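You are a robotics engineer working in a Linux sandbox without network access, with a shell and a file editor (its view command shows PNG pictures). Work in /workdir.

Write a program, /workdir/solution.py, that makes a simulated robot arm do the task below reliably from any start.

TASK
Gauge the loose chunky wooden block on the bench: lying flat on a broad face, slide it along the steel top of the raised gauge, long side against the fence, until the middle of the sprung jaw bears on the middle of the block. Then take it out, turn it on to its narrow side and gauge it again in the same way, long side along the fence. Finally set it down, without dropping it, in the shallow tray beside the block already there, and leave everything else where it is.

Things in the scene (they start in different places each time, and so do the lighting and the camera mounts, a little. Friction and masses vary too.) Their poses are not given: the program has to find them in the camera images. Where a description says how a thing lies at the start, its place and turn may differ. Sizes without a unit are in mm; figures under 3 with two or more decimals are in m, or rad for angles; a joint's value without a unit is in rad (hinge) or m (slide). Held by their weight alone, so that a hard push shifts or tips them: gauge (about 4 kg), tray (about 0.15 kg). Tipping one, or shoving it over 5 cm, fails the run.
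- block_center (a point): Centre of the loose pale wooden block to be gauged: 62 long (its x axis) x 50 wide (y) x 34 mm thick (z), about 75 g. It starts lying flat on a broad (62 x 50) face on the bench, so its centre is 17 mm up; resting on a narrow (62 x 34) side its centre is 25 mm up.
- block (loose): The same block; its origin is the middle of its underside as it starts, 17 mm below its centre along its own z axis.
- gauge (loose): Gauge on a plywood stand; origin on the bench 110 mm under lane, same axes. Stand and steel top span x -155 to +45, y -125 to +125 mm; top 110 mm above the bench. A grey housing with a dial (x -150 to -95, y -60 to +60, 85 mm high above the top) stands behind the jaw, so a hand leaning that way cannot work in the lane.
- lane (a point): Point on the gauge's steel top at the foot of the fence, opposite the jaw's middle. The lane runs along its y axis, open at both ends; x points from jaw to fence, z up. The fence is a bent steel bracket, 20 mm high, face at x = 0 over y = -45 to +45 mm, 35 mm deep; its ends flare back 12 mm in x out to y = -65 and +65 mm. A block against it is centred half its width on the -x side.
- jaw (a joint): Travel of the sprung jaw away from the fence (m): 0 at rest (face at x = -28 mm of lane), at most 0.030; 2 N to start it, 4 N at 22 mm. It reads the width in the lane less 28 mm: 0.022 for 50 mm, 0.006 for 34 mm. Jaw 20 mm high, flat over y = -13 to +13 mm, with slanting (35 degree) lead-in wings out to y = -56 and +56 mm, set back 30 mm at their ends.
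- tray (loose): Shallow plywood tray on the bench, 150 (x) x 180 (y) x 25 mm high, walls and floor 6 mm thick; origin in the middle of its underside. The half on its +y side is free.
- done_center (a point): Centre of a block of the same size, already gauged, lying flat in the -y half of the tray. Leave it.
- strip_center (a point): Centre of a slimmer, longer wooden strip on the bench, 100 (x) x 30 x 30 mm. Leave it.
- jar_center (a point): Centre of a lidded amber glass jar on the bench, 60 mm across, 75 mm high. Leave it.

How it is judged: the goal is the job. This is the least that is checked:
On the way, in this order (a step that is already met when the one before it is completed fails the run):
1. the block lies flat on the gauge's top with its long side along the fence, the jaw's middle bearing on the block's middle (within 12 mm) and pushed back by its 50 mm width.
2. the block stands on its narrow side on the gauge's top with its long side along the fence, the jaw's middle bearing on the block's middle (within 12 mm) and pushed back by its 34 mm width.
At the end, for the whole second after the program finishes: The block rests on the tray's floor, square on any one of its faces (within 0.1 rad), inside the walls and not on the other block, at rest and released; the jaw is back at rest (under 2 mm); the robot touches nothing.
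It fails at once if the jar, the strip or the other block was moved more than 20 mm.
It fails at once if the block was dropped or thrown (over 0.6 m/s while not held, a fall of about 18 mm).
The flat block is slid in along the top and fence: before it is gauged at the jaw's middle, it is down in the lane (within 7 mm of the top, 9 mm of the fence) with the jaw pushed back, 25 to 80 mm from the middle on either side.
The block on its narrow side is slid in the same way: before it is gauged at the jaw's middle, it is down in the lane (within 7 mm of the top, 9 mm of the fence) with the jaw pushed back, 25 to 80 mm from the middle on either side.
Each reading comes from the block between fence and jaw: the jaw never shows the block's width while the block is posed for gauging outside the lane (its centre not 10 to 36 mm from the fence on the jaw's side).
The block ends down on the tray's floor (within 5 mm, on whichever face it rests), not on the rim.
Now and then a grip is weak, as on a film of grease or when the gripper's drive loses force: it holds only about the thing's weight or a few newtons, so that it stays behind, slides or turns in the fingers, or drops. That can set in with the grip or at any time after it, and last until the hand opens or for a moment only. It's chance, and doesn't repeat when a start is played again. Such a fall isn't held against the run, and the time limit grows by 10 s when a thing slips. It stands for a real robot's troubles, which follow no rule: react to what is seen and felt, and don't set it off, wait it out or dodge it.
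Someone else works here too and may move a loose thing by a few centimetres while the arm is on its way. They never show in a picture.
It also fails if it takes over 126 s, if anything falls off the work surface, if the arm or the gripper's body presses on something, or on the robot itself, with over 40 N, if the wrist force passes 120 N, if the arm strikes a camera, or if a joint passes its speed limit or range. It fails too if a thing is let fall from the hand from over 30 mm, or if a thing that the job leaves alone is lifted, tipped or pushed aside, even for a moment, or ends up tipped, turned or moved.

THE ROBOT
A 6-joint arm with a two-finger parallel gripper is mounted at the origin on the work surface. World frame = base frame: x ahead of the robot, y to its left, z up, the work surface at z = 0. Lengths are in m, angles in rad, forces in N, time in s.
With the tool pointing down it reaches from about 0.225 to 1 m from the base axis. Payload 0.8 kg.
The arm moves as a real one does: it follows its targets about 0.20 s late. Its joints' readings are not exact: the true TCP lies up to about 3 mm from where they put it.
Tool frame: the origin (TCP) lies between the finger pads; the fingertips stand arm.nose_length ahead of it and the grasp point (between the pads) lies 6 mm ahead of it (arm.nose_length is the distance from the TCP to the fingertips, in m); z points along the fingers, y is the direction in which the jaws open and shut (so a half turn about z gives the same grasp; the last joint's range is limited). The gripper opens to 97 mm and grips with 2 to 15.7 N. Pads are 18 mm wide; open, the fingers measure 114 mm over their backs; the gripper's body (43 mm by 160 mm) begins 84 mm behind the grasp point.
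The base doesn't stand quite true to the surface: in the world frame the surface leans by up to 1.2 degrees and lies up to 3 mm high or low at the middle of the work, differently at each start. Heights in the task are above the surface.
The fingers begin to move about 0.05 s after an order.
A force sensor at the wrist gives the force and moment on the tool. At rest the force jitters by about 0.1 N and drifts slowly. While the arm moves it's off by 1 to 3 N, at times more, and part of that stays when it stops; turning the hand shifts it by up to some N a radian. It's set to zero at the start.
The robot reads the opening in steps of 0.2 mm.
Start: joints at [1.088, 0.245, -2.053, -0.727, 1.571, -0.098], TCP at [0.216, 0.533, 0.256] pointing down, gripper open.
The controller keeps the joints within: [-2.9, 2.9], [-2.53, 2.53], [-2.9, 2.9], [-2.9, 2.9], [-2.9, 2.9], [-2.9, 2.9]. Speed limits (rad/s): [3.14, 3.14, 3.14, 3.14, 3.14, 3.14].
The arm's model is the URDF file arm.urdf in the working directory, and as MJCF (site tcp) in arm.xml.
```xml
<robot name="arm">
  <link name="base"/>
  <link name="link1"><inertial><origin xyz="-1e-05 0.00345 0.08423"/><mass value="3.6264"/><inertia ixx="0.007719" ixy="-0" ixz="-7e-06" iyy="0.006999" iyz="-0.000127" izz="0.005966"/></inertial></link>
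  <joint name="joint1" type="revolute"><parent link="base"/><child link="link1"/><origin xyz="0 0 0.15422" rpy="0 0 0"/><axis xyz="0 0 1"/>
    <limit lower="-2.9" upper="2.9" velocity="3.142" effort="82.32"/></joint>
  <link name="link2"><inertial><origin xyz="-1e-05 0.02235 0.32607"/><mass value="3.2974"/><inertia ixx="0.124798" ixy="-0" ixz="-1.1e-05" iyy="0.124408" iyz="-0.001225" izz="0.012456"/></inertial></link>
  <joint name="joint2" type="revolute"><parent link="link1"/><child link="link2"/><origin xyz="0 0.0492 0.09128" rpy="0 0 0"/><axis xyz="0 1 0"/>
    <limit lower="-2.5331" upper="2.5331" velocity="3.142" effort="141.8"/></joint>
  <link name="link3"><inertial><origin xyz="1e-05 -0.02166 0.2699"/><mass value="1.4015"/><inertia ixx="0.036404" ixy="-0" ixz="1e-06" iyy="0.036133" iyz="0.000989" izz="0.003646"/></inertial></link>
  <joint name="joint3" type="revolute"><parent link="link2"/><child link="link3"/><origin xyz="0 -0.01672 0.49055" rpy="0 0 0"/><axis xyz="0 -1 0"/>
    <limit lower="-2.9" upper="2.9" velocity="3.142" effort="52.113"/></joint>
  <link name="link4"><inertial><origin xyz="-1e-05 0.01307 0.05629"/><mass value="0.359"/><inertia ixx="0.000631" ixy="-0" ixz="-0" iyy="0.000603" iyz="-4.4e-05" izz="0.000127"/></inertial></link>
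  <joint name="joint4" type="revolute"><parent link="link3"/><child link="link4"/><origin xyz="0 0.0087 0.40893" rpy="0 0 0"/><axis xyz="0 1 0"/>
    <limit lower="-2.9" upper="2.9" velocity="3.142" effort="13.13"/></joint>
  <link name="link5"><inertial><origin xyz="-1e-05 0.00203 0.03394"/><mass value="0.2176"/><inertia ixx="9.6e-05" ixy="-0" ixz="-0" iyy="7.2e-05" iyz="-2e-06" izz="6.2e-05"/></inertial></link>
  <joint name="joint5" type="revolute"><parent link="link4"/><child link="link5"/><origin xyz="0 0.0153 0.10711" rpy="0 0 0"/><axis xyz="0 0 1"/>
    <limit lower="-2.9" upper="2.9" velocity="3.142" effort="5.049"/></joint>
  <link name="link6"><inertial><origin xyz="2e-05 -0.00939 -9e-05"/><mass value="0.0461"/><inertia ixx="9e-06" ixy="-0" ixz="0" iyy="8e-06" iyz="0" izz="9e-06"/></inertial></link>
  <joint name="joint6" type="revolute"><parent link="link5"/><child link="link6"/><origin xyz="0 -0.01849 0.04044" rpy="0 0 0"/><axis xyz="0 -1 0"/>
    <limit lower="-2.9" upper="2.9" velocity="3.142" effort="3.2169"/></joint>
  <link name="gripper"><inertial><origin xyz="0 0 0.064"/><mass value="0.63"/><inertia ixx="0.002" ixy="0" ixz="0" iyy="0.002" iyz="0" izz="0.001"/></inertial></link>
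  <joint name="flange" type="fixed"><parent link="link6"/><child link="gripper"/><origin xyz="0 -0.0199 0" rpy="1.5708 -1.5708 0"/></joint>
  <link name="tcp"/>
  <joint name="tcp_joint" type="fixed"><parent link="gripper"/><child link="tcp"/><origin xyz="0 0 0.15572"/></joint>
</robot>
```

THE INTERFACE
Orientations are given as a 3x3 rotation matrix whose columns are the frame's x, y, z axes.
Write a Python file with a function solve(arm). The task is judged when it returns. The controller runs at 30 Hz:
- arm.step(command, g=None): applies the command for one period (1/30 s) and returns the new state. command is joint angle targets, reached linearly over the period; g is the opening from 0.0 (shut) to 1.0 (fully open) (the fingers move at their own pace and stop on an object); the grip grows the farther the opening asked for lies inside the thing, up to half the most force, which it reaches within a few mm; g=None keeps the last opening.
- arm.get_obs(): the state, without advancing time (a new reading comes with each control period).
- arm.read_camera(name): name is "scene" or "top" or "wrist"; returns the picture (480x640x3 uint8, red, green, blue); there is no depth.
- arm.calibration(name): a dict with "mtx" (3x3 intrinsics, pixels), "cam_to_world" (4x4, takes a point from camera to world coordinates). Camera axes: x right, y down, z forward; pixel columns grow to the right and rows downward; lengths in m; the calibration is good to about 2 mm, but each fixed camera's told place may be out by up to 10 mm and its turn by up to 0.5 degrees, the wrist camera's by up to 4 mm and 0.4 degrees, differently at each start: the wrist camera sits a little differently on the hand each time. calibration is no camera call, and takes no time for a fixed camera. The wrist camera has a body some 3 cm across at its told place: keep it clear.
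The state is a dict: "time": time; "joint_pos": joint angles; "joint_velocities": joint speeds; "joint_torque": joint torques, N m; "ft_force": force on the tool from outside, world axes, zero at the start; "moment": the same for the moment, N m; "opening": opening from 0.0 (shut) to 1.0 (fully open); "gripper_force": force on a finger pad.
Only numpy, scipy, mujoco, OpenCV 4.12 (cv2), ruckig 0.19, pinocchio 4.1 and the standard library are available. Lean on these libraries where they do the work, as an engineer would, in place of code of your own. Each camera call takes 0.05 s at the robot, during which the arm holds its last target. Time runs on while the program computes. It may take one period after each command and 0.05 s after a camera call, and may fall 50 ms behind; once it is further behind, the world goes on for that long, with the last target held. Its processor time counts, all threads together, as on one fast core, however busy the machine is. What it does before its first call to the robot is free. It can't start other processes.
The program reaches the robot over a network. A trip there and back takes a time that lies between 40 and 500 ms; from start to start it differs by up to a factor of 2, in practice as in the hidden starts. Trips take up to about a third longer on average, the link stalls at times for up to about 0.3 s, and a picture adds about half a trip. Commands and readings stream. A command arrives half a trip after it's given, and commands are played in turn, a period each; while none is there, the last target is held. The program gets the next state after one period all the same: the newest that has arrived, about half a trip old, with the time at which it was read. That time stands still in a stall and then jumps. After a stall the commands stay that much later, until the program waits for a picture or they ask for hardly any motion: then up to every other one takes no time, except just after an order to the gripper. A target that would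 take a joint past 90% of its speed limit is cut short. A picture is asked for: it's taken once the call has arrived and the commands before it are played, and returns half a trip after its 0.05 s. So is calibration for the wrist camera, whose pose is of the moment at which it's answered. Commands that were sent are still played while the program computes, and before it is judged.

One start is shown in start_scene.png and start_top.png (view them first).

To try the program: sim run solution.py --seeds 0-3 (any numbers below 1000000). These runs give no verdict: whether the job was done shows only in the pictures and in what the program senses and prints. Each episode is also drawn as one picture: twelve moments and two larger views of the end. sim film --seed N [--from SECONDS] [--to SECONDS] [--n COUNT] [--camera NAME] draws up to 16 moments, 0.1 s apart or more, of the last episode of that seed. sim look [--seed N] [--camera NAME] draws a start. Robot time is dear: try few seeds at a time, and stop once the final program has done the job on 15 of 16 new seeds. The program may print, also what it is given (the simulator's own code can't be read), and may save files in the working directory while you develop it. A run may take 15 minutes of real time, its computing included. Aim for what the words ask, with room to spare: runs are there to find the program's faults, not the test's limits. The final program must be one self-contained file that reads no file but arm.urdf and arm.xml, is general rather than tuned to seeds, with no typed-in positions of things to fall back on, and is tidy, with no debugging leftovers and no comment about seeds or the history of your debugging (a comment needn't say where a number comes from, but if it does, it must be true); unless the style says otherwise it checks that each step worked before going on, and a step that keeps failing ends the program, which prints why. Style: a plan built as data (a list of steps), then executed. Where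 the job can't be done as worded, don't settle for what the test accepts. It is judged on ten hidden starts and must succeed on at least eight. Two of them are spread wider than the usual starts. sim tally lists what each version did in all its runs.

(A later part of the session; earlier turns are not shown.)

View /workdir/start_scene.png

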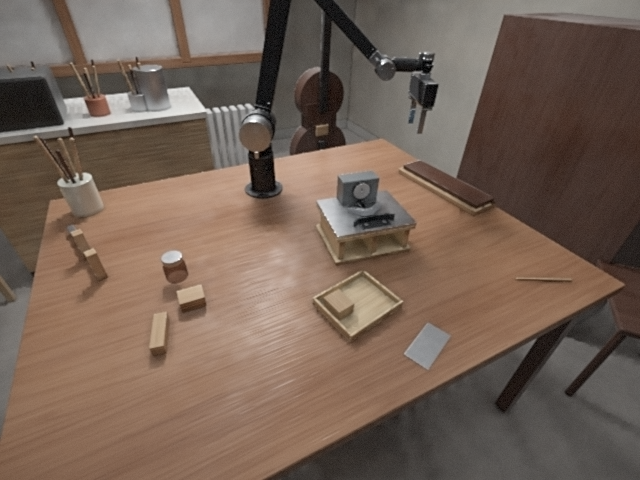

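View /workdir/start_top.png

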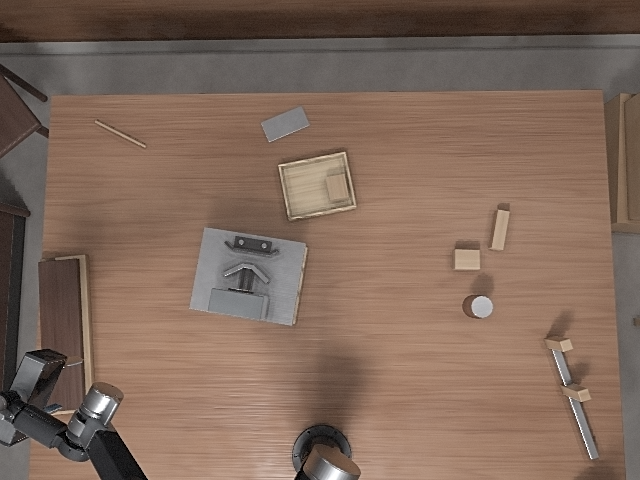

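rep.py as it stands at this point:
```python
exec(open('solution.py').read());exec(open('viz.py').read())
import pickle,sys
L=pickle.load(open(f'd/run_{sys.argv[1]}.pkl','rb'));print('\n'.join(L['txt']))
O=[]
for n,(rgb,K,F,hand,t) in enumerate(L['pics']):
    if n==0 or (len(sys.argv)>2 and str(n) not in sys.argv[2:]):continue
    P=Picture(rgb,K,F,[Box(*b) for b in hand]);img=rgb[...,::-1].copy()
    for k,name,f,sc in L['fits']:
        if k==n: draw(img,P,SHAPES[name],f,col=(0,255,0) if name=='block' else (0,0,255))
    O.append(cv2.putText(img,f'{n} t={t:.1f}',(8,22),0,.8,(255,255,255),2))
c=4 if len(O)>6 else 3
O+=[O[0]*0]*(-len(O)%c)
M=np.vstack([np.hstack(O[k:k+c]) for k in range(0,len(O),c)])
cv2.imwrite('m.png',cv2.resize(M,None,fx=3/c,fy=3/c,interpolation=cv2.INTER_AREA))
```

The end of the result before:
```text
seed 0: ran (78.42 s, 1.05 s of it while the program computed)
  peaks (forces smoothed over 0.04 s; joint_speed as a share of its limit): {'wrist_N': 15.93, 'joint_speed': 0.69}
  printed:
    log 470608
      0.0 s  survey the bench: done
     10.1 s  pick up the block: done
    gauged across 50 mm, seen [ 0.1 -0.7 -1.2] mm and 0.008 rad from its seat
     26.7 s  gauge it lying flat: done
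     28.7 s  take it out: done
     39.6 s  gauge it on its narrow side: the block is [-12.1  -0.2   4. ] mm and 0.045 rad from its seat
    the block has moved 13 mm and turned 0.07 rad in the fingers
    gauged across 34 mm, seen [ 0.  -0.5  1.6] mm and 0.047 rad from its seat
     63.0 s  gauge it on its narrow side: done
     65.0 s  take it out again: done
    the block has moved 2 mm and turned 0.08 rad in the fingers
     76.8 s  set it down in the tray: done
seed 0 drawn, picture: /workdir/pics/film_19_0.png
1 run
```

```bash
cd /workdir; python rep.py 470608
```

View /workdir/m.png

```text
0.0 mount [ 1.2 -0.9  1. ] 0.71
0.0 pic 1 block [ 721.8 -114.    23.6   -0.     0.   176.4] 0.81
0.0 pic 1 block [748.5   2.   23.9  -0.    0.    9.1] 0.73
0.0 pic 1 survey gauge [610.  195.8 111.3   0.   -0.  -14.4] 1.00
0.0 pic 1 survey tray [715.5 -67.3   0.4  -0.   -0.    6. ] 1.00
0.0 pic 1 survey jar [ 629.2 -437.8    0.     0.    -0.   -39.4] 1.00
0.0 pic 1 survey strip [ 425.7 -365.3    0.1    0.    -0.    -1.2] 1.00
0.0 pic 1 survey block [ 549.4 -359.3   16.9    0.    -0.   -44.4] 1.00
>>   0.0 s  survey the bench: done
0.0 grasp (array([ 543.4, -365.4,   27.5,  180. ,  -20. ,   45.6]), np.float64(0.062), np.float64(20.0)) cpu 0.02
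4.6 pic 2 jar [ 625.9 -442.7   -4.6    0.     0.   -39.4] 0.96
4.6 pic 2 strip [ 421.5 -370.    -2.3    0.     0.    -1.6] 0.99
4.6 pic 2 block [ 544.2 -362.7   15.6   -0.    -0.   136. ] 1.33
4.6 grasp (array([ 538.3, -368.9,   26.2, -180. ,  -20. ,   46. ]), np.float64(0.062), np.float64(20.0)) cpu 0.01
7.1 pic 3 recheck [ 544.9 -361.5   12.3    0.     0.   136.6] 0.93
>>  10.1 s  pick up the block: done
13.7 pic 4 held [   4.4    0.9   14.3 -160.2    0.   -89.8] 0.86
13.7 pic 4 gauge [603.8 195.9 113.4   0.9   0.3 -14. ] 0.82
15.4 pic 5 held [   3.9    0.6   14.9 -160.4    0.1  -89.6] 0.93
15.4 pic 5 gauge [603.3 194.4 112.5   0.9   0.3 -14.2] 0.74
19.7 touch [-0.  0. -1.] True 5.9 mm
23.0 touch [ 1.  -0.2 -0. ] True 2.5 mm
25.7 slide give [ 0.5 -1.1] press [5.  0.4]
26.7 pic 6 held [   4.7    0.8   14.  -160.5    0.1  -90. ] 0.91
26.7 pic 6 gauge [602.4 195.  113.    0.9   0.2 -14.1] 0.82
>> gauged across 50 mm, seen [ 0.1 -0.7 -1.2] mm and 0.008 rad from its seat
>>  26.7 s  gauge it lying flat: done
>>  28.7 s  take it out: done
31.8 pic 7 held [   3.7    1.3   14.  -161.9   -2.8  -89.3] 0.85
31.8 pic 7 gauge [603.5 197.3 111.7   0.8   0.2 -11.9] 0.64
34.6 touch [-0.  0. -1.] True 1.1 mm
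35.9 touch [ 1.  -0.2 -0. ] True -2.4 mm
38.6 slide give [ 1.8 -0.9] press [-2.5  0. ]
39.6 pic 8 held [   4.6    1.3   12.9 -161.9   -2.2  -89.8] 0.88
39.6 pic 8 gauge [612.8 194.  110.9   0.7   0.2 -14.8] 0.62
>>  39.6 s  gauge it on its narrow side: the block is [-12.1  -0.2   4. ] mm and 0.045 rad from its seat
43.0 grasp (array([ 576.2,  202.4,  150.7, -178.4,  -19.7,  -12.8]), np.float64(0.062), np.float64(20.0)) cpu 0.01
44.4 pic 9 gauge [603.6 196.5 113.4   0.4   0.3 -14.2] 0.69
44.4 pic 9 block [589.9 202.  155.2  90.   -0.   76.1] 1.17
44.4 grasp (array([ 581.6,  204. ,  165.9, -180. ,  -20. ,  -13.9]), np.float64(0.062), np.float64(20.0)) cpu 0.01
46.8 pic 10 recheck [589.2 201.7 150.3  89.9  -0.   76.1] 0.86
52.2 pic 11 held [ -3.   -0.3  24.  -68.    3.5 -88.8] 0.75
>> the block has moved 13 mm and turned 0.07 rad in the fingers
52.2 pic 11 gauge [603.7 195.4 113.4   1.2   0.2 -13.9] 0.78
53.9 pic 12 held [ -3.2  -0.3  24.5 -68.    3.2 -88.4] 0.73
53.9 pic 12 gauge [603.4 195.  112.7   1.2   0.2 -14.1] 0.82
55.8 touch [ 0.  0. -1.] True -0.7 mm
59.2 touch [ 1.  -0.2 -0. ] True 3.1 mm
62.0 slide give [0.5 0.4] press [ 3.6 -2.1]
63.0 pic 13 held [ -5.2   0.2  26.4 -65.8   1.8 -89.1] 0.93
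63.0 pic 13 gauge [602.7 195.1 113.1   1.2   0.2 -14. ] 0.84
>> gauged across 34 mm, seen [ 0.  -0.5  1.6] mm and 0.047 rad from its seat
>>  63.0 s  gauge it on its narrow side: done
>>  65.0 s  take it out again: done
67.6 pic 14 held [ -4.    1.   27.4 -70.2  -0.  -89.6] 0.97
>> the block has moved 2 mm and turned 0.08 rad in the fingers
67.6 pic 14 tray [712.  -59.5  -0.3   0.1  -0.2   6.2] 0.80
67.6 pic 14 block [ 718.7 -112.    21.3    0.    -0.   177.1] 0.97
67.6 pic 14 block [697.2  -9.3  19.4  -0.    0.   96.1] 0.62
70.2 pic 15 held [ -3.8   1.   27.4 -70.2  -0.1 -89.5] 0.84
70.2 pic 15 tray [711.  -65.6  -1.3   0.1  -0.2   6.3] 0.79
73.9 touch [-0. -0. -1.] True 5.2 mm
76.8 pic 16 recheck [707.3 -24.1  34.9  90.1  -0.4   6.5] 0.82
>>  76.8 s  set it down in the tray: done
```

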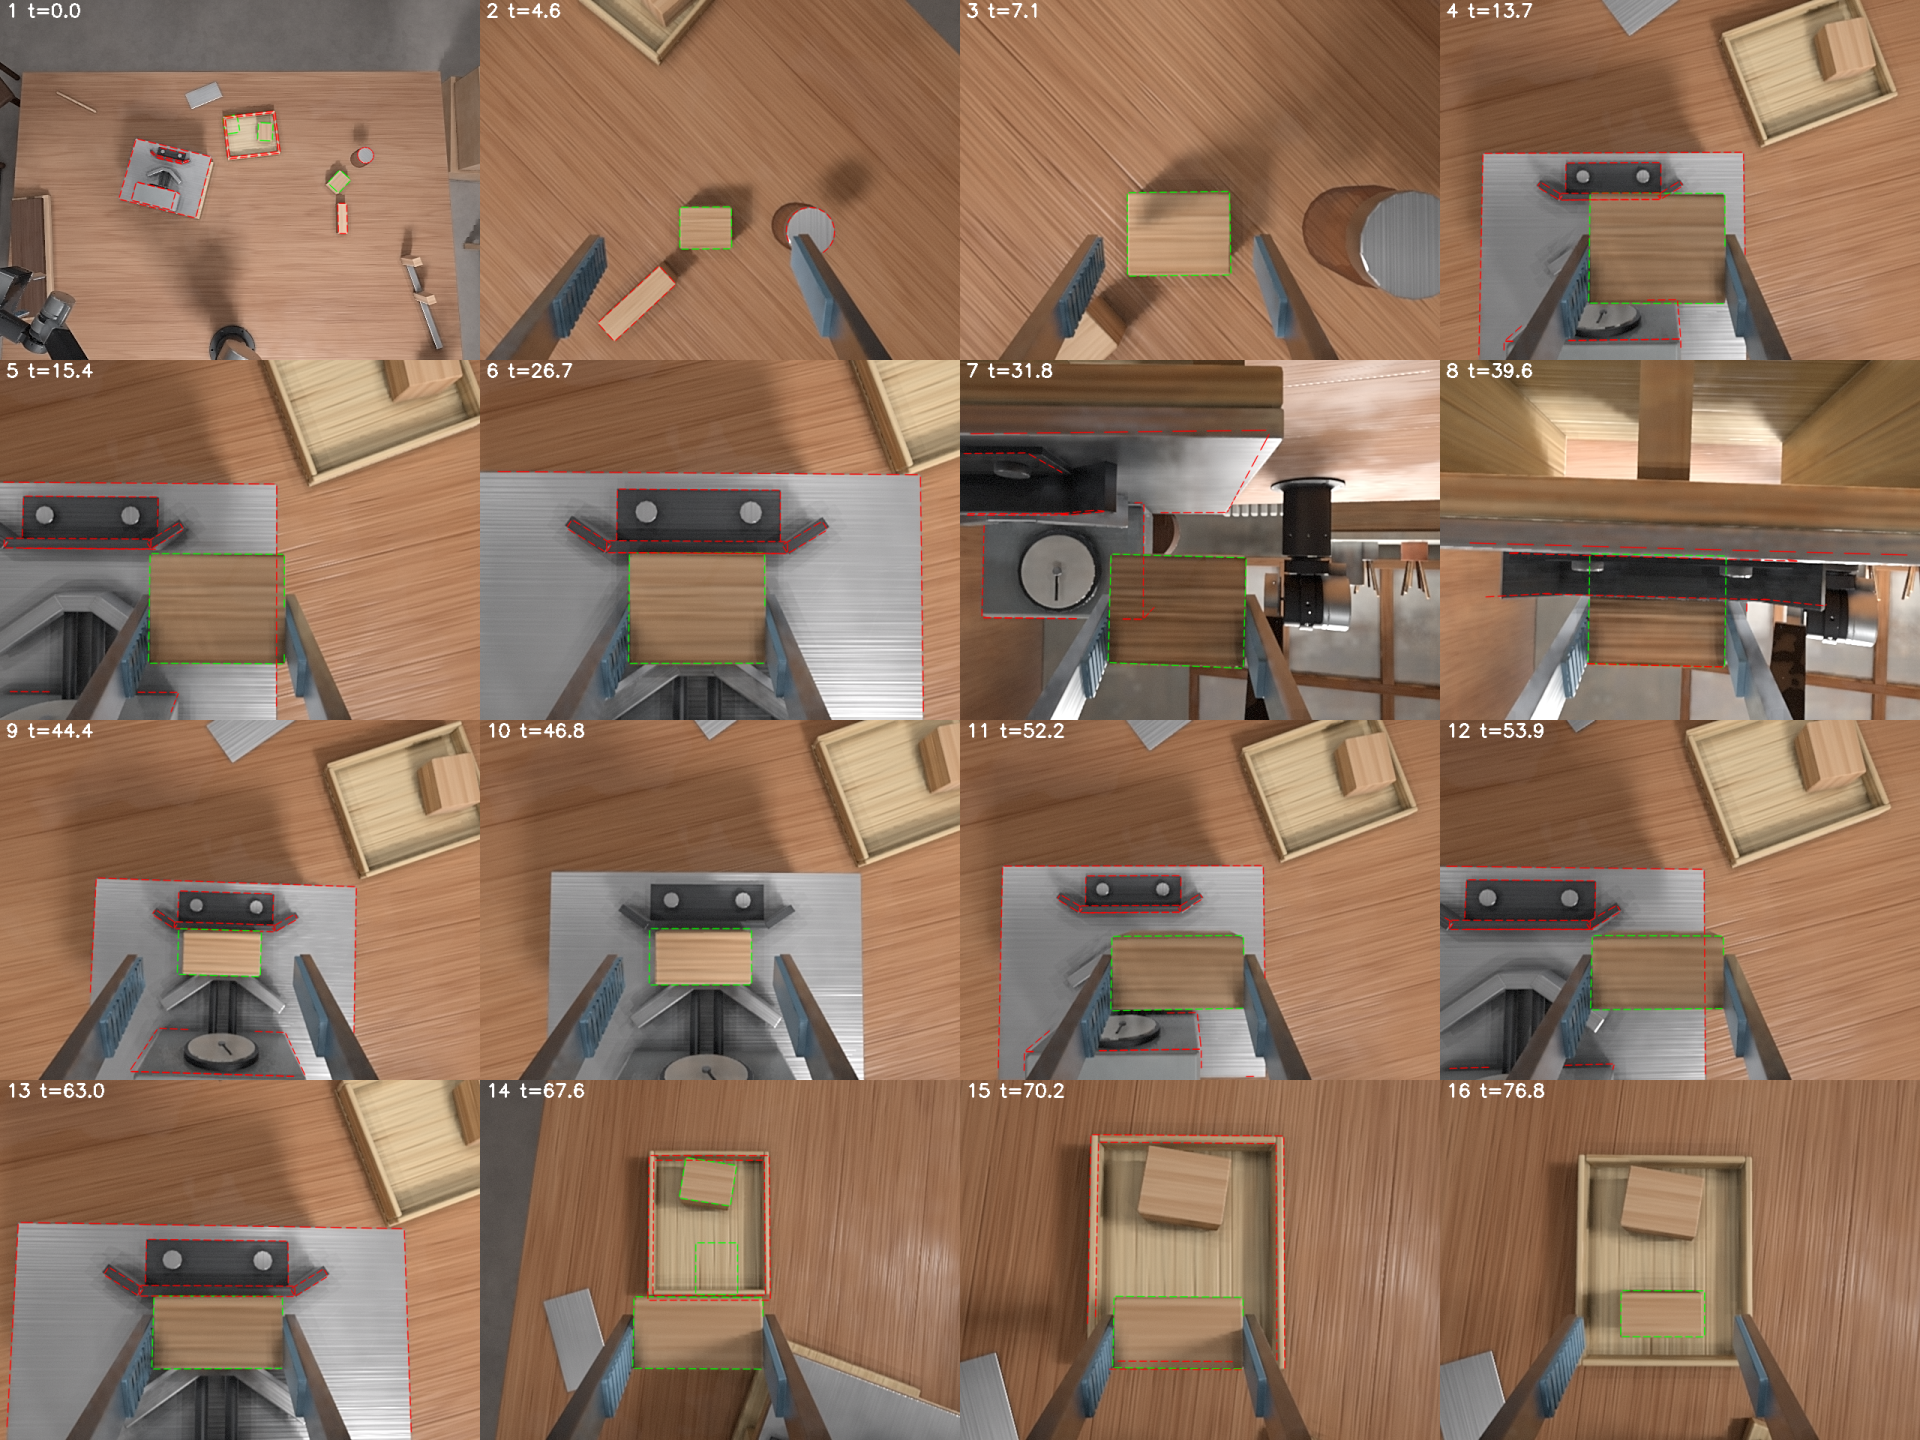

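```bash
cd /workdir; cat > plot.py <<'E'
exec(open('solution.py').read())
import pickle,sys
L=pickle.load(open(f'd/run_{sys.argv[1]}.pkl','rb'));t0,t1=map(float,sys.argv[2:4])
m=mujoco.MjModel.from_xml_path('arm.xml');d=mujoco.MjData(m)
def fk(q):
    d.qpos[:]=q;mujoco.mj_kinematics(m,d);return d.site_xpos[0].copy()
G=[f[2] for f in L['fits'] if f[1]=='gauge'][2]
S=[s for s in L['steps'] if t0<s[2]['time']<t1]
t=np.array([s[2]['time'] for s in S]);F=np.array([s[2]['ft_force'] for s in S])@G[:3,:3]
C=apply(inv(G),[fk(s[0]) for s in S])*1000;M=apply(inv(G),[fk(s[2]['joint_pos']) for s in S])*1000
img=np.full((1200,1900,3),255,np.uint8)
def panel(y0,h,lo,hi,step,cur):
    for v in np.arange(np.ceil(lo/step)*step,hi,step):
        y=int(y0+h*(hi-v)/(hi-lo));cv2.line(img,(0,y),(1900,y),(215,215,215));cv2.putText(img,'%g'%v,(0,y),0,.45,(0,0,0))
    for v,c,w in cur: cv2.polylines(img,[np.c_[(t-t0)/(t1-t0)*1900,y0+h*(hi-np.clip(v,lo,hi))/(hi-lo)].astype(np.int32)],False,c,w)
for v in range(int(t0)+1,int(t1)+1):
    x=int((v-t0)/(t1-t0)*1900);cv2.line(img,(x,0),(x,1200),(215,215,215));cv2.putText(img,str(v),(x,1195),0,.5,(0,0,0))
cols=[(0,0,255),(0,160,0),(255,0,0)]
panel(0,560,-14,16,2,[(F[:,i],cols[i],1) for i in range(3)])
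k=np.argmin(abs(M[:,1])+C[:,2]);ref=M[k]
panel(580,600,-8,8,1,[(A[:,i]-ref[i] if i!=1 else A[:,1]/15,cols[i],w) for i in range(3) for A,w in((C,1),(M,2))])
cv2.imwrite('p.png',img)
E
python plot.py 470608 16 42; cat > t3.py <<'E'
exec(open('solution.py').read());exec(open('viz.py').read())
import pickle
L=pickle.load(open('d/run_470608.pkl','rb'))
def pic(n):
    rgb,K,F,hand,t=L['pics'][n];return Picture(rgb,K,F,[Box(*b) for b in hand]),cv2.resize(rgb[...,::-1],None,fx=1.5,fy=1.5)
G=[f[2] for f in L['fits'] if f[1]=='gauge' and f[0]==6][0];H=[f[2] for f in L['fits'] if f[1]=='block' and f[0]==6][0];O=[]
H=inv(L['pics'][6][2])@H
for n in (7,8):
    P,img=pic(n);draw(img,P,SHAPES['gauge'],G,col=(0,0,255),s=1.5);draw(img,P,SHAPES['block'],P.frame@H,s=1.5);O.append(img)
cv2.imwrite('m.png',np.hstack(O))
P,_=pic(9)
for lv in (.113,.133):
  for f in (FLAT,NARROW,ON_END):
    r=locate_block(P,np.array([.58,.2,0]),[lv],[f],placed(G,GAUGE[:2]),.045);print(lv,show(r.frame),r.score)
E
python t3.py
```

View /workdir/p.png

View /workdir/m.png

```text
0.113 [578.8 203.2 145.3   0.   -0.   77.1] 0.8111650929966696
0.113 [587.4 201.  140.9  90.    0.   75.3] 1.0687822041271946
0.113 [588.3 196.  147.7 -10.   90.  156. ] 1.1114721618040444
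0.133 [595.  199.2 149.2   0.   -0.   75.8] 0.8894437396095848
0.133 [589.9 201.9 155.2  90.   -0.   76.1] 1.1741206223982381
0.133 [590.6 203.8 150.9 179.5  89.9 -14.3] 1.082183604932595
```

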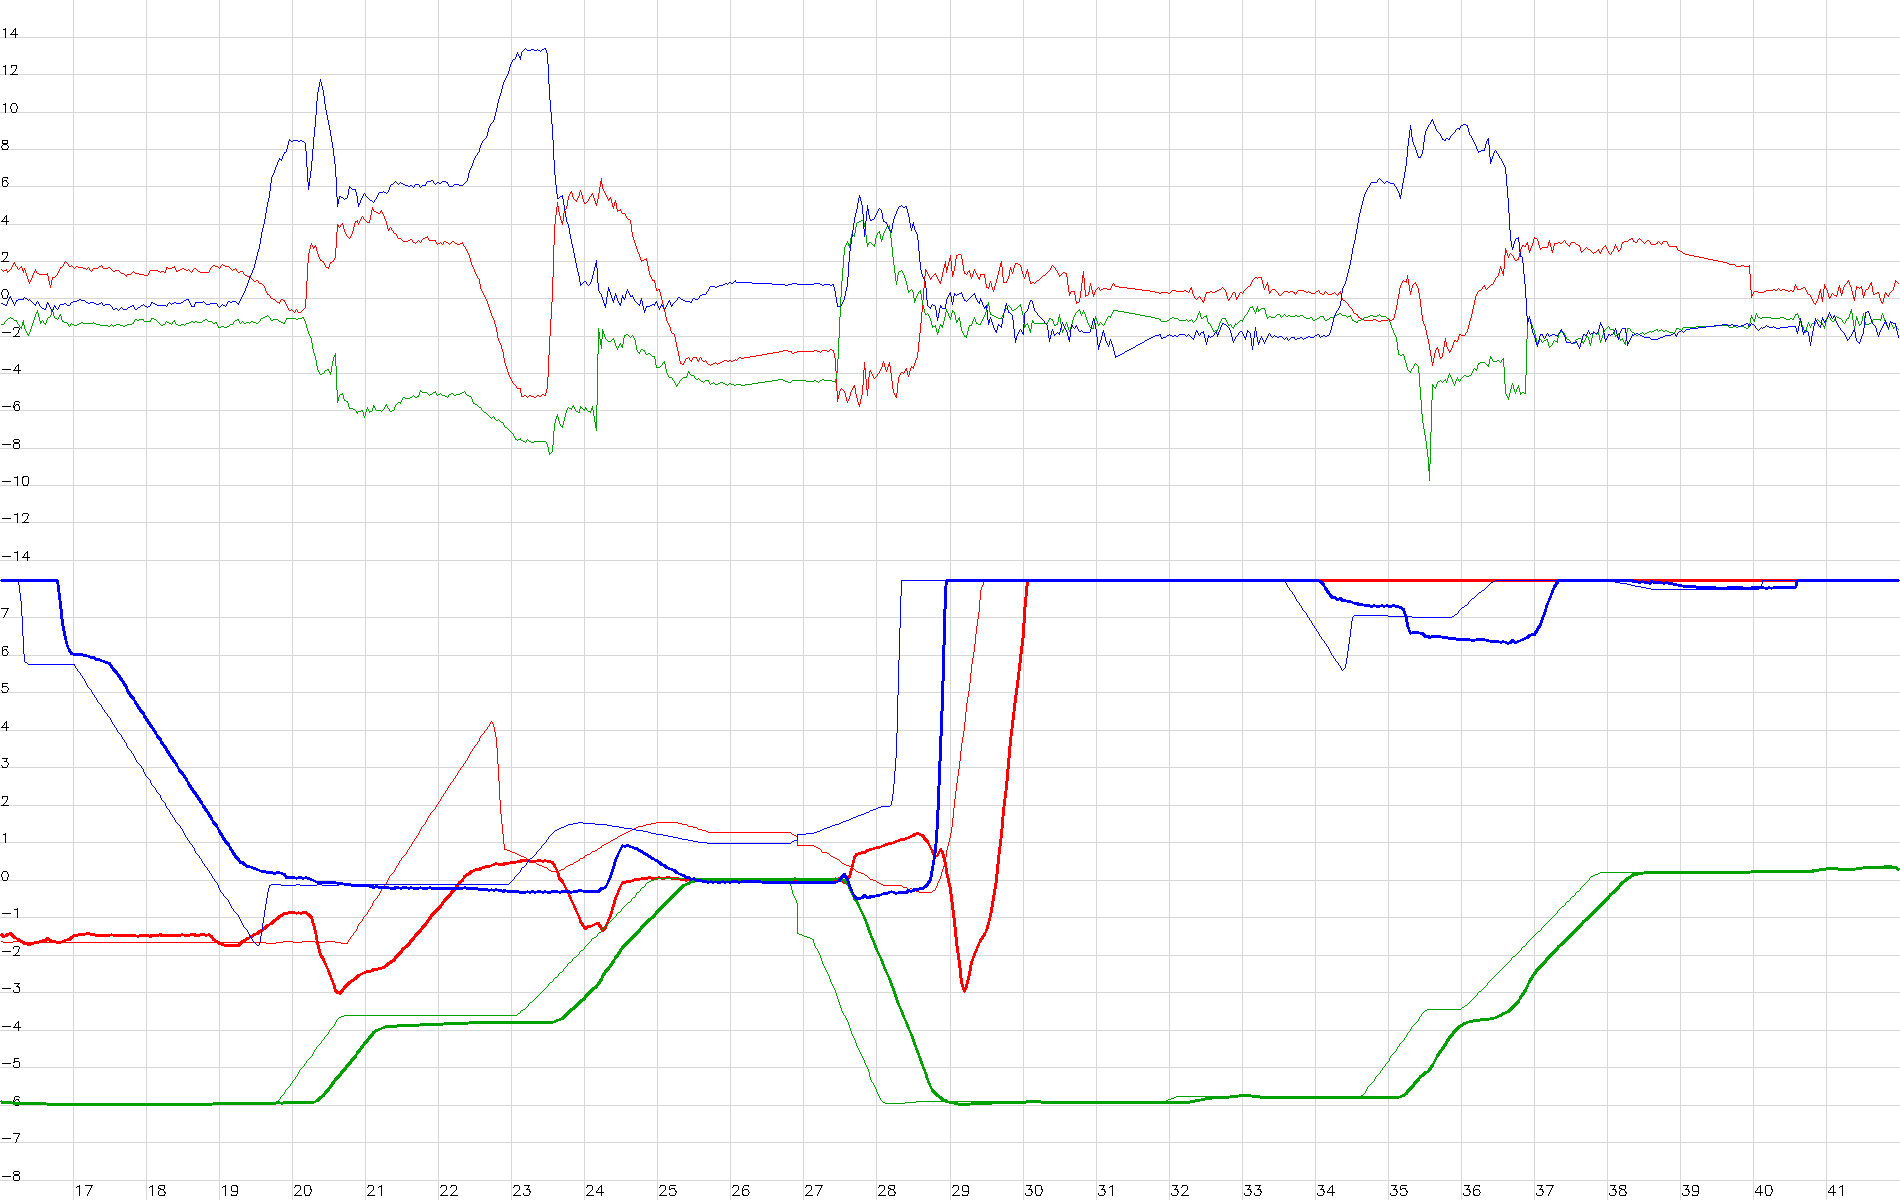

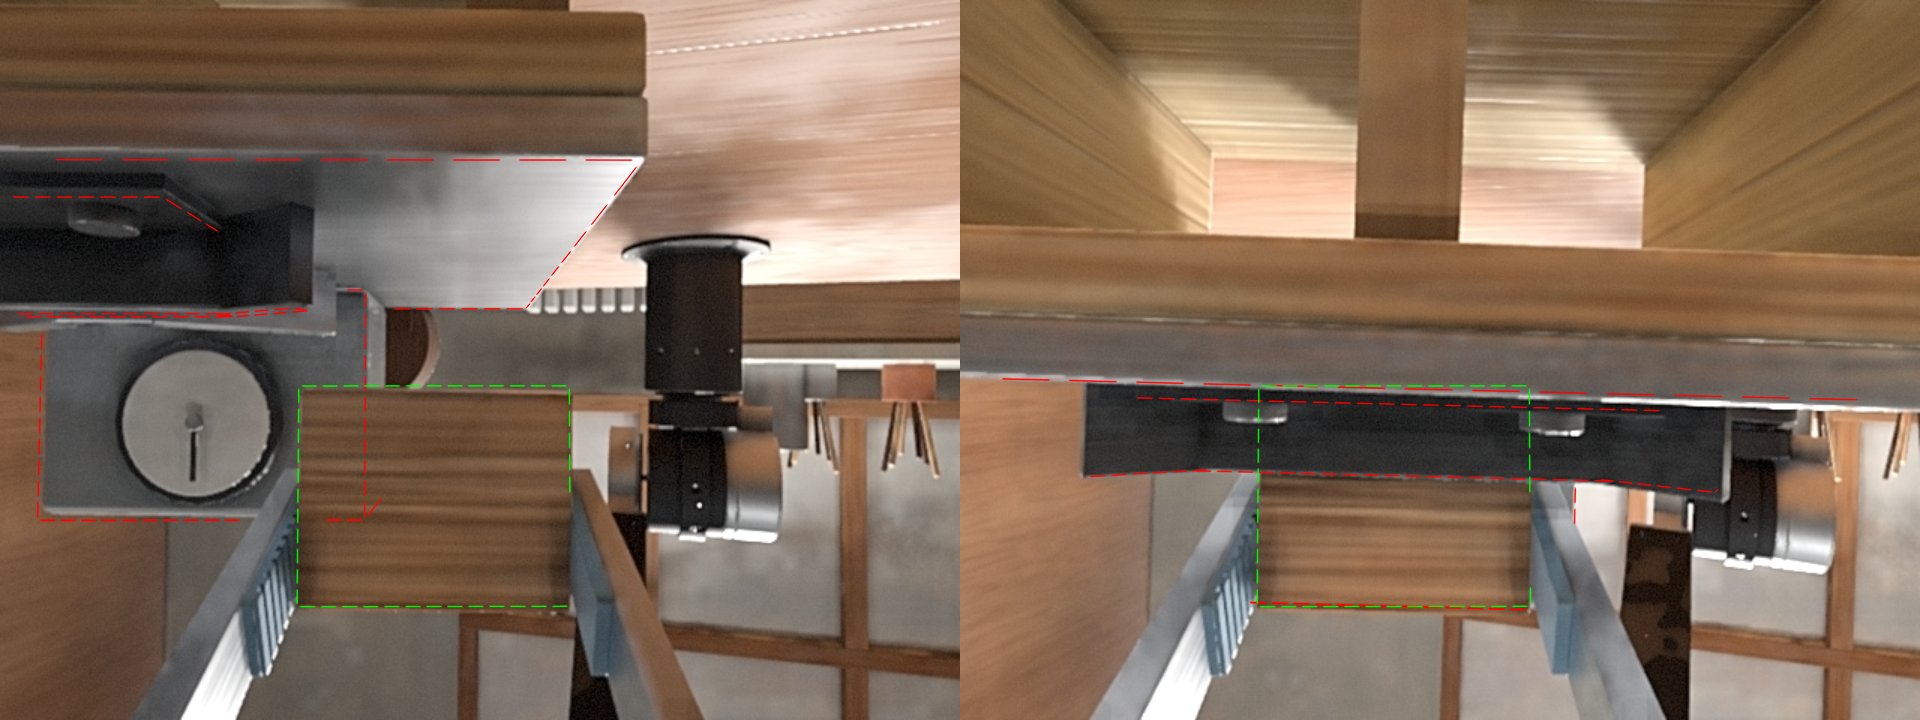

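```bash
cd /workdir; cat > t3.py <<'E'
exec(open('solution.py').read());exec(open('viz.py').read())
import pickle
L=pickle.load(open('d/run_470608.pkl','rb'))
def pic(n,s):
    rgb,K,F,hand,t=L['pics'][n];return Picture(rgb,K,F,[Box(*b) for b in hand]),cv2.resize(rgb[...,::-1],None,fx=s,fy=s,interpolation=cv2.INTER_CUBIC)
G=[f[2] for f in L['fits'] if f[1]=='gauge' and f[0]==6][0];O=[]
for n in (9,10,16):
  P,img=pic(n,4);B=[f[2] for f in L['fits'] if f[1]=='block' and f[0]==n][0]
  r=locate_block(P,B[:3,3],[.113 if n<16 else .005],[NARROW],[],.045);print(show(r.frame),r.score)
  u,v=(P.project(r.frame[:3,3])*4).astype(int)
  O.append(img[v-220:v+220,u-320:u+320].copy());draw(img,P,SHAPES['block'],r.frame,s=4);O[-1]=np.vstack([O[-1],img[v-220:v+220,u-320:u+320]])
cv2.imwrite('m.png',np.hstack(O))
E
python t3.py
```

View /workdir/m.png

```text
[586.8 201.3 139.4  90.    0.   76.5] 1.3062699376849327
[586.4 201.1 137.9  90.   -0.   76.2] 1.3132380826247316
[707.1 -24.2  36.4  90.    0.    6.5] 0.8547627808116808
```

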